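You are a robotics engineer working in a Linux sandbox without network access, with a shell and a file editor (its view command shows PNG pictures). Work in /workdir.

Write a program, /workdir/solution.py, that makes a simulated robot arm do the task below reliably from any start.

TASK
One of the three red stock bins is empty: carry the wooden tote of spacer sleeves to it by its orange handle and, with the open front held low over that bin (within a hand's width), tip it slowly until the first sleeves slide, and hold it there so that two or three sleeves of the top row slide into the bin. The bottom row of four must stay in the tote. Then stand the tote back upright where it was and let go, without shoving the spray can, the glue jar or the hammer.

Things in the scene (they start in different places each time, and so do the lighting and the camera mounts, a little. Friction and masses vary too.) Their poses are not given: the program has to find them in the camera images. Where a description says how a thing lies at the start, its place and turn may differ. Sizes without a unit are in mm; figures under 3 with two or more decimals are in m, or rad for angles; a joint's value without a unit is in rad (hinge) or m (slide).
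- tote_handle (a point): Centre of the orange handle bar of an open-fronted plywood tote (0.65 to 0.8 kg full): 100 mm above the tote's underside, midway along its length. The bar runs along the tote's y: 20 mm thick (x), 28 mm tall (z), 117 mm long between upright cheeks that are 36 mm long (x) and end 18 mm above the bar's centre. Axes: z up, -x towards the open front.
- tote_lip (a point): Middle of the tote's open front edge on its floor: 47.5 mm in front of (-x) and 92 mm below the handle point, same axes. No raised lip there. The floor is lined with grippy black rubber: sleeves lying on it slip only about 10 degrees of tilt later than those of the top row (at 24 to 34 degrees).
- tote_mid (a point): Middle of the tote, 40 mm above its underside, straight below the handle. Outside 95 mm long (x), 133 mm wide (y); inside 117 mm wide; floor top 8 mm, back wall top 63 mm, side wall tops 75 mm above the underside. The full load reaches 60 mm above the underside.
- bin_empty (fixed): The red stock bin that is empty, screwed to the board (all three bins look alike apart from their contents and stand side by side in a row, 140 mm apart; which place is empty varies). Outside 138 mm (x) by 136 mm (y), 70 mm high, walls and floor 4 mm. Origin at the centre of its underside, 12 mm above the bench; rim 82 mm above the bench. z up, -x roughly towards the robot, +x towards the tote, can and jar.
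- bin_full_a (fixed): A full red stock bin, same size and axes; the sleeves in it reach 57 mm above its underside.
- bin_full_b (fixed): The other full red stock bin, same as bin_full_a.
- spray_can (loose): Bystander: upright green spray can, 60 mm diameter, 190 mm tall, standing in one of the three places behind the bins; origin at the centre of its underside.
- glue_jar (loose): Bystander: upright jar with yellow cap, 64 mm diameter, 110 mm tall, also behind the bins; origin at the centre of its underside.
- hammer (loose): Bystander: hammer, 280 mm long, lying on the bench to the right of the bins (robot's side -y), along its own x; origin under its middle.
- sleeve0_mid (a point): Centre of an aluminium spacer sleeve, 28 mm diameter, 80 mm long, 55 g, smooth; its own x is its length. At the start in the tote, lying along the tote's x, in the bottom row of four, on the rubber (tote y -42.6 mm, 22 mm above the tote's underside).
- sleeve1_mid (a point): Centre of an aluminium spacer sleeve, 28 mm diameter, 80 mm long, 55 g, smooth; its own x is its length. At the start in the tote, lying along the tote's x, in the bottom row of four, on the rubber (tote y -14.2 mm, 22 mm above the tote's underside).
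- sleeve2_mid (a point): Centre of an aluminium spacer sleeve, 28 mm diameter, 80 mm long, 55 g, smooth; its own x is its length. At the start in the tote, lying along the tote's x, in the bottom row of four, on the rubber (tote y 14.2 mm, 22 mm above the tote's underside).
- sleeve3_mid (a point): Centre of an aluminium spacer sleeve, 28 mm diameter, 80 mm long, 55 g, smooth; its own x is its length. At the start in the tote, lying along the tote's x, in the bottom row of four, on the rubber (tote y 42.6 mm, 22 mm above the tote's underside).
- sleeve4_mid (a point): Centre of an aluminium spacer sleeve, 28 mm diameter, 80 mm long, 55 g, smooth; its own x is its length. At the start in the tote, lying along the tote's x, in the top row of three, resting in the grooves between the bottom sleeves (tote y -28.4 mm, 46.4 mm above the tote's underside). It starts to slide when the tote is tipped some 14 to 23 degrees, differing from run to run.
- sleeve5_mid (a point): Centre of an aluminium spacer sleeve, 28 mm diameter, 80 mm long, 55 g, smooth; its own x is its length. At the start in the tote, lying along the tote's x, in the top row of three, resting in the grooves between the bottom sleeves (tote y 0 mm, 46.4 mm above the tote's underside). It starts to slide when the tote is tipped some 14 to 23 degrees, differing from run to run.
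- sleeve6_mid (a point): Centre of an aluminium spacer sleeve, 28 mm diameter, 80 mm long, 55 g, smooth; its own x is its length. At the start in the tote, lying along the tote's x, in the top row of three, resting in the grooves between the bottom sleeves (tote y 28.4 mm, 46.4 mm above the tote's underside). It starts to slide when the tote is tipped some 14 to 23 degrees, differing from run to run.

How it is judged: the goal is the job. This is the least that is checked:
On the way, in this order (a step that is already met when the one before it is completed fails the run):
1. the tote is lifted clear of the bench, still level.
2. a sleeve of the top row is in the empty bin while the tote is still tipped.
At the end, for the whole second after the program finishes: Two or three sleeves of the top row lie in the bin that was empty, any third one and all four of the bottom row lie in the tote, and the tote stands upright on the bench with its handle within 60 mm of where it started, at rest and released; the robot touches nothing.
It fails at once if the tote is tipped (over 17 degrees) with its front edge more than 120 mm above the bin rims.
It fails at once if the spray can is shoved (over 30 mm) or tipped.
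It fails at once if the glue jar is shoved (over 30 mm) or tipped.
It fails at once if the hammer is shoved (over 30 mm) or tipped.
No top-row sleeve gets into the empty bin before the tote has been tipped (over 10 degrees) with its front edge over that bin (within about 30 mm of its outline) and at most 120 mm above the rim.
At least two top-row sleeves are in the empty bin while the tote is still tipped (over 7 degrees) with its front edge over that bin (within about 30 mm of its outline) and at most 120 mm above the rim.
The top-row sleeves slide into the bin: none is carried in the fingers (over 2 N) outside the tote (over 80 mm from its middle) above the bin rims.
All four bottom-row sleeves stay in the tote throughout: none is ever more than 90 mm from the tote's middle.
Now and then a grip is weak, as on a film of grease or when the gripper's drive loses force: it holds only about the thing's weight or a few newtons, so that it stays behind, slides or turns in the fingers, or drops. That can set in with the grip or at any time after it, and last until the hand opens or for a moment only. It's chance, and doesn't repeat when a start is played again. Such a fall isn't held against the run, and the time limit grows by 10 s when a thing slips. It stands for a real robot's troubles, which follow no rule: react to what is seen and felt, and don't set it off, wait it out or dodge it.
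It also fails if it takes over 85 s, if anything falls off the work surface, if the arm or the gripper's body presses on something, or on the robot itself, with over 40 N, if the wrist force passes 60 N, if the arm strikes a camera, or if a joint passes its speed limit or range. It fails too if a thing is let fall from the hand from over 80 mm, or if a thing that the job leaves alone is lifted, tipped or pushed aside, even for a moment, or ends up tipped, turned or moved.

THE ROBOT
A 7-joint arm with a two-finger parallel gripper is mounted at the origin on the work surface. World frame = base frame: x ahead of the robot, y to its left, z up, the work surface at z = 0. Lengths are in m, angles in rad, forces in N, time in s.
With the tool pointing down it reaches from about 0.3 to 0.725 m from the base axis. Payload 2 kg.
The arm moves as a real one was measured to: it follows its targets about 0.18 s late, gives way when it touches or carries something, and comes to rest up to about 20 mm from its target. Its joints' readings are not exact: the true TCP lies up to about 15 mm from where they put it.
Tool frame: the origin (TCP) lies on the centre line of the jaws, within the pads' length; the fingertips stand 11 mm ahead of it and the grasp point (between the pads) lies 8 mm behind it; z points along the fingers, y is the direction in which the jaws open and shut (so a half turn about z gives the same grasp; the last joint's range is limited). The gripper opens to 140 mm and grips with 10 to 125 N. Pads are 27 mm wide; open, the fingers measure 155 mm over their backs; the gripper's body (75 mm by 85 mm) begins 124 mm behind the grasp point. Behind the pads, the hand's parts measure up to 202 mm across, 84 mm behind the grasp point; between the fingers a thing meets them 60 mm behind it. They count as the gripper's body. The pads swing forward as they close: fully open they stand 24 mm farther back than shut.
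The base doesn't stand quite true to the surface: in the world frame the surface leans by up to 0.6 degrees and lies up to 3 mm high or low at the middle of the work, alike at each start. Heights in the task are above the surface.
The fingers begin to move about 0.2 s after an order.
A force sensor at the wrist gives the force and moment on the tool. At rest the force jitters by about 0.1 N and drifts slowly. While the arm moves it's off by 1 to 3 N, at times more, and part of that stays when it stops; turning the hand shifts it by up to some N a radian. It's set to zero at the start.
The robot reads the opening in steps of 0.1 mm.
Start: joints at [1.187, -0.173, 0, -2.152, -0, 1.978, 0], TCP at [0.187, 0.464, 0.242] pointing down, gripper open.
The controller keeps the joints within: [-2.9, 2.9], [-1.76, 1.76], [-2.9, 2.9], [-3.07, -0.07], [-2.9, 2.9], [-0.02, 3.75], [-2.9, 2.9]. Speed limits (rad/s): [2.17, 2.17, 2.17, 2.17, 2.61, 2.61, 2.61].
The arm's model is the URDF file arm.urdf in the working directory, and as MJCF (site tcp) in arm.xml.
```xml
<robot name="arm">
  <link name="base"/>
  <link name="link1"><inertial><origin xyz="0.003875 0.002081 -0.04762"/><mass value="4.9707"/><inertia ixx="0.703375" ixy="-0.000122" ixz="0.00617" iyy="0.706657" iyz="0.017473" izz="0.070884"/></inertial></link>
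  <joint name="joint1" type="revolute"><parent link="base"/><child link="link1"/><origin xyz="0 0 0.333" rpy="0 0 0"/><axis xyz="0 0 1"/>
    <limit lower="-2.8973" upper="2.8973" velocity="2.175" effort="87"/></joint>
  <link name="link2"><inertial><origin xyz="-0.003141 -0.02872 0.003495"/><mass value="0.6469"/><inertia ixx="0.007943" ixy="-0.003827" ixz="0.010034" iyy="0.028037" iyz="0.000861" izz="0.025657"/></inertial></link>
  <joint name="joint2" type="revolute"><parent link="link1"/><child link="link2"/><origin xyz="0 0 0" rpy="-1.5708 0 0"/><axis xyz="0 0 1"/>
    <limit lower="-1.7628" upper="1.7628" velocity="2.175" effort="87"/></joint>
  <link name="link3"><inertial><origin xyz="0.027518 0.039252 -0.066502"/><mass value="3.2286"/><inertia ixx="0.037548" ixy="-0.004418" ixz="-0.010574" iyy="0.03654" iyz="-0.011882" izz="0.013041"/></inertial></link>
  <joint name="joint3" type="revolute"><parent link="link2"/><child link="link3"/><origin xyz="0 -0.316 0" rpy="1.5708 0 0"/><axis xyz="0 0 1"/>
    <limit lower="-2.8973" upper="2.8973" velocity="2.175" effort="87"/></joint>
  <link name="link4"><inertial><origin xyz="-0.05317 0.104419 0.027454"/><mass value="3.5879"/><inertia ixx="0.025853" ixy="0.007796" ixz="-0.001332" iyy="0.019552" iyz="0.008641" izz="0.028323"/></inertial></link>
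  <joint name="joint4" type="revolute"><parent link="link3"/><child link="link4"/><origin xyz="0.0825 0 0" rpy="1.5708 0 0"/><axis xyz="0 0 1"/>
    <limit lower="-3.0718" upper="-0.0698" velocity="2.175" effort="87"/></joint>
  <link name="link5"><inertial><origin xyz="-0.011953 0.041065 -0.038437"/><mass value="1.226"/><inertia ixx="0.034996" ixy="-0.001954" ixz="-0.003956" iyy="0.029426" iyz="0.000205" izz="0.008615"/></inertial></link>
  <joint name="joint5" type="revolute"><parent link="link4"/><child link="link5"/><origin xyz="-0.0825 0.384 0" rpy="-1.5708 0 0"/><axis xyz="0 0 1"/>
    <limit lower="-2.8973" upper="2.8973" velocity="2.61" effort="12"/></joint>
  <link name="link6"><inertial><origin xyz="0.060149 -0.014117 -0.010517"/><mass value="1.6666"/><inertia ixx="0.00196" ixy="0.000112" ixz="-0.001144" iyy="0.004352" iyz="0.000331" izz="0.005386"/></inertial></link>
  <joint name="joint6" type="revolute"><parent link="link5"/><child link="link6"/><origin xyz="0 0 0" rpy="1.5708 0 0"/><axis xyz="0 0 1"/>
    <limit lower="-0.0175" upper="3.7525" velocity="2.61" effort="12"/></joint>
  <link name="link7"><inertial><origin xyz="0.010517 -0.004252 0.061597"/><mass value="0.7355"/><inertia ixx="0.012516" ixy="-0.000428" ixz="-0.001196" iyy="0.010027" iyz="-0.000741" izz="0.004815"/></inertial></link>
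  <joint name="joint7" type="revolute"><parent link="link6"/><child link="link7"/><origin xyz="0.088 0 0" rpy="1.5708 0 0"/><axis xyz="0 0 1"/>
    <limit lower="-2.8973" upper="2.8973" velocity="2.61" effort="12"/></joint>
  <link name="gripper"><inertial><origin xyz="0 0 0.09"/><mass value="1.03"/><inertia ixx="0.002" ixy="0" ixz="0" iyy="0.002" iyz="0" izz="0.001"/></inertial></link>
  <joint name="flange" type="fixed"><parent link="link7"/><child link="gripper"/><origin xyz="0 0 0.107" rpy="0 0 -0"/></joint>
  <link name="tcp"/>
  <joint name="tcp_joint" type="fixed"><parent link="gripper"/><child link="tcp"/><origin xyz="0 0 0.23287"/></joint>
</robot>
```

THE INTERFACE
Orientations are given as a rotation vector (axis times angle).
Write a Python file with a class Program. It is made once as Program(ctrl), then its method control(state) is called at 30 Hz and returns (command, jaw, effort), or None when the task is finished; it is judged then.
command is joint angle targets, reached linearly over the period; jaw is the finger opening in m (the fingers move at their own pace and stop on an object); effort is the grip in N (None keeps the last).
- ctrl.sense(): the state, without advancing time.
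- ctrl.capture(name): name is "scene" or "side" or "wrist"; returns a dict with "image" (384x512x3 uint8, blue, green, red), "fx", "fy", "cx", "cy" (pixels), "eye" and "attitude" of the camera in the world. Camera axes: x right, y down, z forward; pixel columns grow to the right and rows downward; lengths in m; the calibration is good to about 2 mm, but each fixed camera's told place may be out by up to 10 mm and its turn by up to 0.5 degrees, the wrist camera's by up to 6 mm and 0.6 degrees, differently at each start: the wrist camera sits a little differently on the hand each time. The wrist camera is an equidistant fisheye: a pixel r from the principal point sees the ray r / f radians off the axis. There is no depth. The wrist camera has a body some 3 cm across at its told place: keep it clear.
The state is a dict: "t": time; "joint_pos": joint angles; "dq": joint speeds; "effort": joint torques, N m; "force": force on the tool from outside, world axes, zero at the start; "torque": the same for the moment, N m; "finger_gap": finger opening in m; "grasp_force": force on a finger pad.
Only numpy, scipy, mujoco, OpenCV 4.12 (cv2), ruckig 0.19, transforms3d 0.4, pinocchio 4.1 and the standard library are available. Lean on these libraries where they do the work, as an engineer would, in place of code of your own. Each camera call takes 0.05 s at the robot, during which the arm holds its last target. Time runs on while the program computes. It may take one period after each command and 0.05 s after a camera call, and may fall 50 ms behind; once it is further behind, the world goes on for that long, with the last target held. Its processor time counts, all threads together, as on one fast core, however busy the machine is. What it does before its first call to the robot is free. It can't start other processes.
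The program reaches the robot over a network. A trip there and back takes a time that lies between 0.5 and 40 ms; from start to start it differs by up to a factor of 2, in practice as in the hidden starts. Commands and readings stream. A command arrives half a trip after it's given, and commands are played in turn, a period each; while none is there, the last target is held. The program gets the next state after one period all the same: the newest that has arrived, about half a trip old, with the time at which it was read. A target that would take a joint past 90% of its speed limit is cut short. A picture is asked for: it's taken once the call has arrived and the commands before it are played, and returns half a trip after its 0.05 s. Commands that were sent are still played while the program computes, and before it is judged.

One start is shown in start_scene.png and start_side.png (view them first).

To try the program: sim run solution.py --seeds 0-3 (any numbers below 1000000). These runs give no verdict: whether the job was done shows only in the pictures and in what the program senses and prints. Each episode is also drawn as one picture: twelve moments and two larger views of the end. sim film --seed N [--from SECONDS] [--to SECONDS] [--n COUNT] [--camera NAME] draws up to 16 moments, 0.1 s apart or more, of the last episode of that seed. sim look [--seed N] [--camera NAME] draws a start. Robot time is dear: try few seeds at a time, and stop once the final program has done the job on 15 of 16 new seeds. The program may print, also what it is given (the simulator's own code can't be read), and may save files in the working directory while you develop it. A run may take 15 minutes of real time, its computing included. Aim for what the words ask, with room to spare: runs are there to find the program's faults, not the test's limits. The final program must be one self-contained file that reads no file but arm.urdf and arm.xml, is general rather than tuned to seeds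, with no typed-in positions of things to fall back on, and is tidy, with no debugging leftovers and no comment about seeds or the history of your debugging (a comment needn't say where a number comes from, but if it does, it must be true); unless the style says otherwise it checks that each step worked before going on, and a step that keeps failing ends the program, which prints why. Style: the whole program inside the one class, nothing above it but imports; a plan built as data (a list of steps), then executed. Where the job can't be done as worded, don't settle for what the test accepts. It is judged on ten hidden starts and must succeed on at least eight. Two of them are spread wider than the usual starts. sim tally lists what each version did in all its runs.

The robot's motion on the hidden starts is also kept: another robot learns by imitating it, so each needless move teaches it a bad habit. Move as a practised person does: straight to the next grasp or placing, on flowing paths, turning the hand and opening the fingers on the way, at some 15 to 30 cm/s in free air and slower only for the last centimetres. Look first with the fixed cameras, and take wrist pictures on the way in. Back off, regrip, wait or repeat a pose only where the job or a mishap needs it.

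```bash
cd /workdir; ls -la; cat arm.xml; sim --help; nproc
```

View /workdir/start_scene.png

View /workdir/start_side.png

```text
total 548
drwxr-xr-x  3 agent agent   4096 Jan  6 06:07 .
drwxr-xr-x 23 root  root    4096 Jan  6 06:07 ..
-rw-r--r--  1 agent agent   3564 Jan  1  1970 arm.urdf
-rw-r--r--  1 agent agent   2537 Jan  1  1970 arm.xml
drwxr-xr-x  2 agent agent   4096 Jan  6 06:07 pics
-rw-r--r--  1 agent agent 298355 Jan  1  1970 start_scene.png
-rw-r--r--  1 agent agent 238370 Jan  1  1970 start_side.png
<mujoco model="arm">
  <compiler angle="radian" eulerseq="XYZ"/>
  <worldbody>
    <body name="link1" pos="0 0 0.333" euler="0 0 0">
      <joint name="joint1" axis="0 0 1" range="-2.8973 2.8973" armature="0.187"/>
      <inertial pos="0.003875 0.002081 -0.04762" mass="4.9707" fullinertia="0.703375 0.706657 0.070884 -0.000122 0.00617 0.017473"/>
      <body name="link2" pos="0 0 0" euler="-1.5708 0 0">
        <joint name="joint2" axis="0 0 1" range="-1.7628 1.7628" armature="0.0886"/>
        <inertial pos="-0.003141 -0.02872 0.003495" mass="0.6469" fullinertia="0.007943 0.028037 0.025657 -0.003827 0.010034 0.000861"/>
        <body name="link3" pos="0 -0.316 0" euler="1.5708 0 0">
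          <joint name="joint3" axis="0 0 1" range="-2.8973 2.8973" armature="0.0942"/>
          <inertial pos="0.027518 0.039252 -0.066502" mass="3.2286" fullinertia="0.037548 0.03654 0.013041 -0.004418 -0.010574 -0.011882"/>
          <body name="link4" pos="0.0825 0 0" euler="1.5708 0 0">
            <joint name="joint4" axis="0 0 1" range="-3.0718 -0.0698" armature="0.119"/>
            <inertial pos="-0.05317 0.104419 0.027454" mass="3.5879" fullinertia="0.025853 0.019552 0.028323 0.007796 -0.001332 0.008641"/>
            <body name="link5" pos="-0.0825 0.384 0" euler="-1.5708 0 0">
              <joint name="joint5" axis="0 0 1" range="-2.8973 2.8973" armature="0.0706"/>
              <inertial pos="-0.011953 0.041065 -0.038437" mass="1.226" fullinertia="0.034996 0.029426 0.008615 -0.001954 -0.003956 0.000205"/>
              <body name="link6" pos="0 0 0" euler="1.5708 0 0">
                <joint name="joint6" axis="0 0 1" range="-0.0175 3.7525" armature="0.0382"/>
                <inertial pos="0.060149 -0.014117 -0.010517" mass="1.6666" fullinertia="0.00196 0.004352 0.005386 0.000112 -0.001144 0.000331"/>
                <body name="link7" pos="0.088 0 0" euler="1.5708 0 0">
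                  <joint name="joint7" axis="0 0 1" range="-2.8973 2.8973" armature="0.0348"/>
                  <inertial pos="0.010517 -0.004252 0.061597" mass="0.7355" fullinertia="0.012516 0.010027 0.004815 -0.000428 -0.001196 -0.000741"/>
                  <body name="gripper" pos="0 0 0.107" euler="0 0 -0">
                    <inertial pos="0 0 0.090" mass="1.03" diaginertia="0.002 0.002 0.001"/>
                    <site name="tcp" pos="0 0 0.23287"/>
                  </body>
                </body>
              </body>
            </body>
          </body>
        </body>
      </body>
    </body>
  </worldbody>
</mujoco>usage: sim [-h] {run,look,film,tally} ...

positional arguments:
  {run,look,film,tally}

options:
  -h, --help            show this help message and exit
4
```

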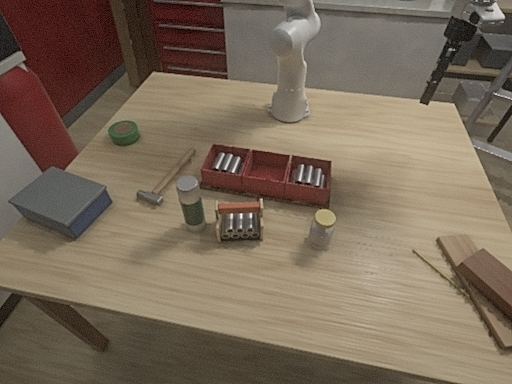

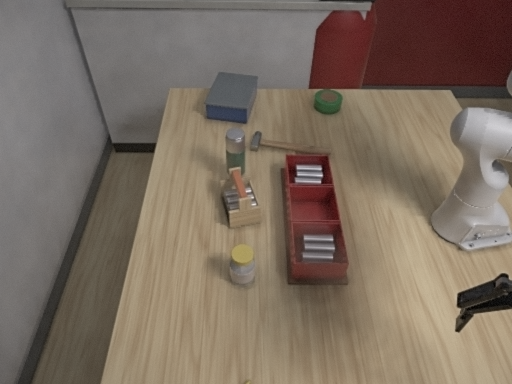

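```bash
cd /workdir; for c in run look film tally; do sim $c --help; done; ls pics; python -c "
import cv2
a=cv2.imread('start_scene.png');b=cv2.imread('start_side.png');print(a.shape)
cv2.imwrite('z.png',np.hstack([cv2.resize(a[130:270,160:350],None,fx=5,fy=5,interpolation=cv2.INTER_CUBIC),cv2.resize(b[140:280,200:360],None,fx=5,fy=5,interpolation=cv2.INTER_CUBIC)])) if (np:=__import__('numpy')) else 0
"
```

View /workdir/z.png

```text
usage: sim run [-h] [--seeds SEEDS] [--film] program

positional arguments:
  program

options:
  -h, --help     show this help message and exit
  --seeds SEEDS
  --film
usage: sim look [-h] [--seed SEED] [--camera CAMERA]

options:
  -h, --help       show this help message and exit
  --seed SEED
  --camera CAMERA
usage: sim film [-h] [--seed SEED] [--from START] [--to STOP] [--n N]
                [--camera CAMERA]

options:
  -h, --help       show this help message and exit
  --seed SEED
  --from START
  --to STOP
  --n N
  --camera CAMERA
usage: sim tally [-h] [program]

positional arguments:
  program

options:
  -h, --help  show this help message and exit
(384, 512, 3)
```

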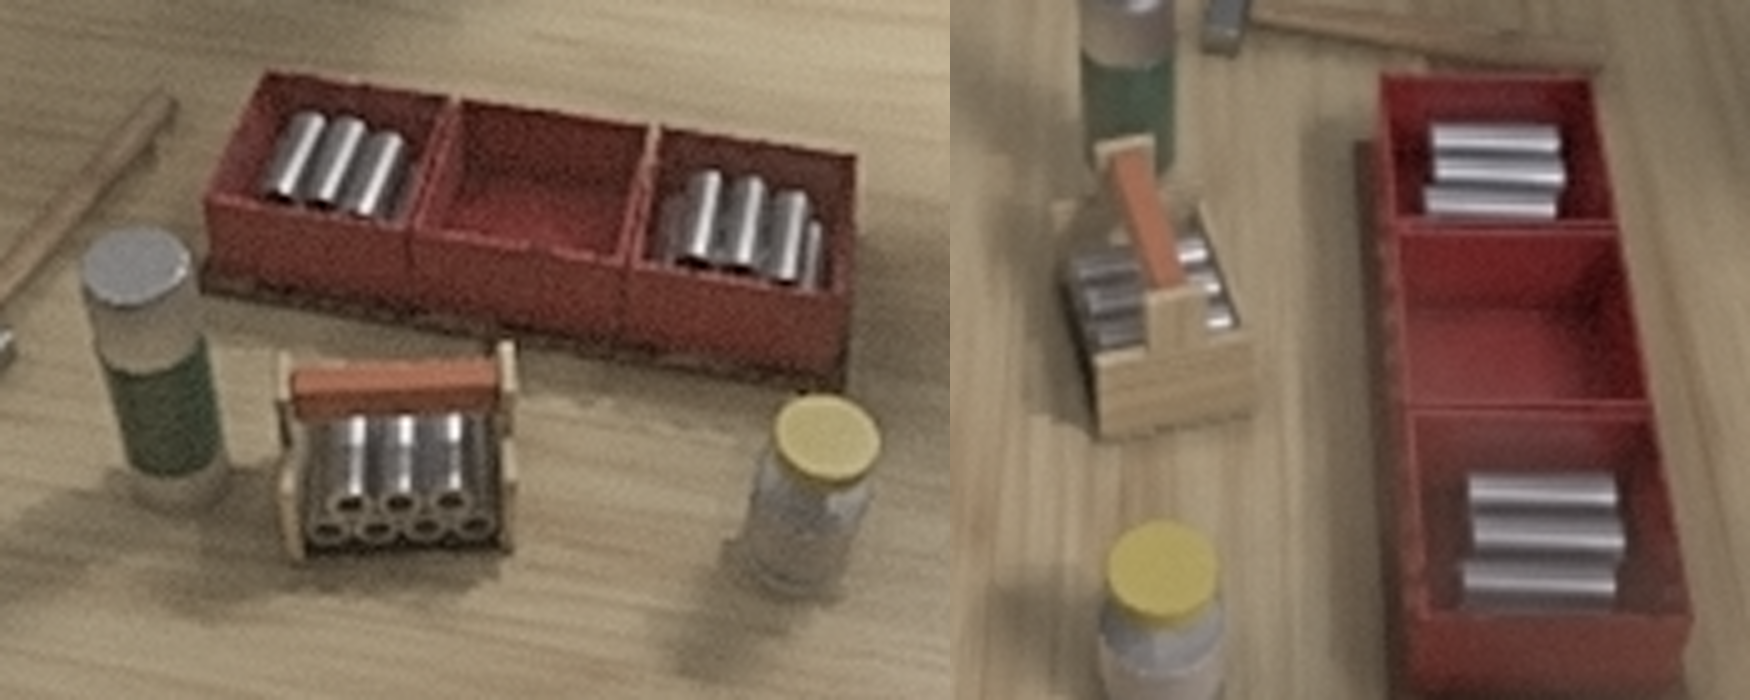

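```bash
cd /workdir; mkdir -p data; cat > cap.py <<'E'
import pickle, hashlib, time, os
class Program:
    def __init__(s, ctrl): s.c=ctrl
    def control(s, st):
        d={n:s.c.capture(n) for n in ('scene','side','wrist')}
        d['st']=st
        f='data/c%d.pkl'%(time.time_ns())
        pickle.dump(d,open(f,'wb'))
        print(f, [(n,{k:v for k,v in d[n].items() if k!='image'}) for n in ('scene','side','wrist')], st)
        return None
E
time sim run cap.py --seeds 0-1; ls pics data
```

```text
seed 0: ran (1.5 s)
  peaks (forces smoothed over 0.04 s; joint_speed as a share of its limit): {'wrist_N': 0.04, 'joint_speed': 0.0}
  printed:
    data/c1799215660235449061.pkl [('scene', {'fx': 303.02901179347685, 'fy': 303.02901179347685, 'cx': 256.0636285946031, 'cy': 192.06440070069482, 'eye': array([1.16060157, 0.07522586, 0.79794391]), 'attitude': array([-1.62078771, -2.03591576,  0.72484018])}), ('side', {'fx': 400.94768508339706, 'fy': 400.94768508339706, 'cx': 254.37923849604726, 'cy': 197.60628293507213, 'eye': array([0.64188736, 0.73603913, 0.90118975]), 'attitude': array([-0.04621105, -2.87860877,  1.16842845])}), ('wrist', {'fx': 303.9956944903741, 'fy': 303.9956944903741, 'cx': 253.4735127857038, 'cy': 188.98208354321608, 'eye': array([0.15843998, 0.3944296 , 0.45383487]), 'attitude': array([0.58522191, 3.02540551, 0.3336487 ])})] {'t': 0.0, 'joint_pos': array([ 1.18699572e+00, -1.71811131e-01,  8.30981578e-06, -2.15217693e+00,
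           -1.27580063e-07,  1.97820402e+00,  8.20724593e-06]), 'dq': array([-0.0024087 , -0.00099628, -0.00196055, -0.00021998,  0.00131309,
            0.00419195,  0.0003696 ]), 'effort': array([ -0.13823209, -25.98312275,  -0.2912339 ,  24.03577353,
             0.63991834,   2.57712594,   0.05785246]), 'force': array([0., 0., 0.]), 'torque': array([-0.0039634 , -0.00256367, -0.00596158]), 'grasp_force': 0.0, 'finger_gap': 0.140052}
seed 1: ran (1.51 s)
  peaks (forces smoothed over 0.04 s; joint_speed as a share of its limit): {'wrist_N': 0.04, 'joint_speed': 0.0}
  printed:
    data/c1799215659990156056.pkl [('scene', {'fx': 303.02901179347685, 'fy': 303.02901179347685, 'cx': 256.0636285946031, 'cy': 192.06440070069482, 'eye': array([1.16502167, 0.05517583, 0.75563438]), 'attitude': array([-1.65601734, -1.97704386,  0.72324723])}), ('side', {'fx': 400.94768508339706, 'fy': 400.94768508339706, 'cx': 254.37923849604726, 'cy': 197.60628293507213, 'eye': array([0.64160232, 0.74988321, 0.9161537 ]), 'attitude': array([-0.11851487, -2.89351655,  1.16847658])}), ('wrist', {'fx': 303.9956944903741, 'fy': 303.9956944903741, 'cx': 253.4735127857038, 'cy': 188.98208354321608, 'eye': array([0.15844207, 0.39442876, 0.45384244]), 'attitude': array([0.58522214, 3.02540556, 0.33364853])})] {'t': 0.0, 'joint_pos': array([ 1.18700100e+00, -1.71806299e-01,  9.56360521e-07, -2.15218218e+00,
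            1.36193474e-06,  1.97821797e+00, -2.21492351e-06]), 'dq': array([-2.04857450e-03, -8.16890428e-05,  2.73800882e-03,  1.91052079e-03,
            1.62222562e-03,  2.32260404e-03,  1.07515787e-03]), 'effort': array([ -0.13269388, -25.94191324,  -0.27142298,  24.08482885,
             0.67662726,   2.59295329,   0.05720723]), 'force': array([0., 0., 0.]), 'torque': array([ 0.00588295, -0.01345991,  0.00398225]), 'grasp_force': 0.0, 'finger_gap': 0.140052}
2 run
data:
c1799215659990156056.pkl
c1799215660235449061.pkl

pics:

real	0m8.093s
user	0m0.036s
sys	0m0.017s
```

```bash
cd /workdir; rm data/*; cat > cap.py <<'E'
import pickle, time
class Program:
    def __init__(s, ctrl): s.c=ctrl
    def control(s, st):
        d={n:s.c.capture(n) for n in ('scene','side','wrist')}
        d['st']=st
        f='data/c%d.pkl'%(time.time_ns())
        pickle.dump(d,open(f,'wb'))
        print(f)
        return None
E
sim run cap.py --seeds 0-23 > log; python - <<'E'
import re,os,pickle,cv2,numpy as np
t=open('log').read()
for s,f in re.findall(r'seed (\d+):.*?(data/\S+)',t,re.S): os.rename(f,f'data/s{s}.pkl')
D=[pickle.load(open(f'data/s{i}.pkl','rb')) for i in range(24)]
for n,sl in (('scene',np.s_[90:310,100:420]),('side',np.s_[100:340,120:440])):
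    cv2.imwrite(n+'.png',np.vstack([np.hstack([D[r*6+c][n]['image'][sl] for c in range(6)]) for r in range(4)]))
cv2.imwrite('wrist.png',np.hstack([d['wrist']['image'] for d in D[:3]]))
E
tail -5 log; ls . pics
```

View /workdir/scene.png

View /workdir/side.png

View /workdir/wrist.png

```text
seed 23: ran (1.5 s)
  peaks (forces smoothed over 0.04 s; joint_speed as a share of its limit): {'wrist_N': 0.04, 'joint_speed': 0.0}
  printed:
    data/c1799215733460193938.pkl
24 run
.:
arm.urdf
arm.xml
cap.py
data
log
pics
scene.png
side.png
start_scene.png
start_side.png
wrist.png
z.png

pics:
```

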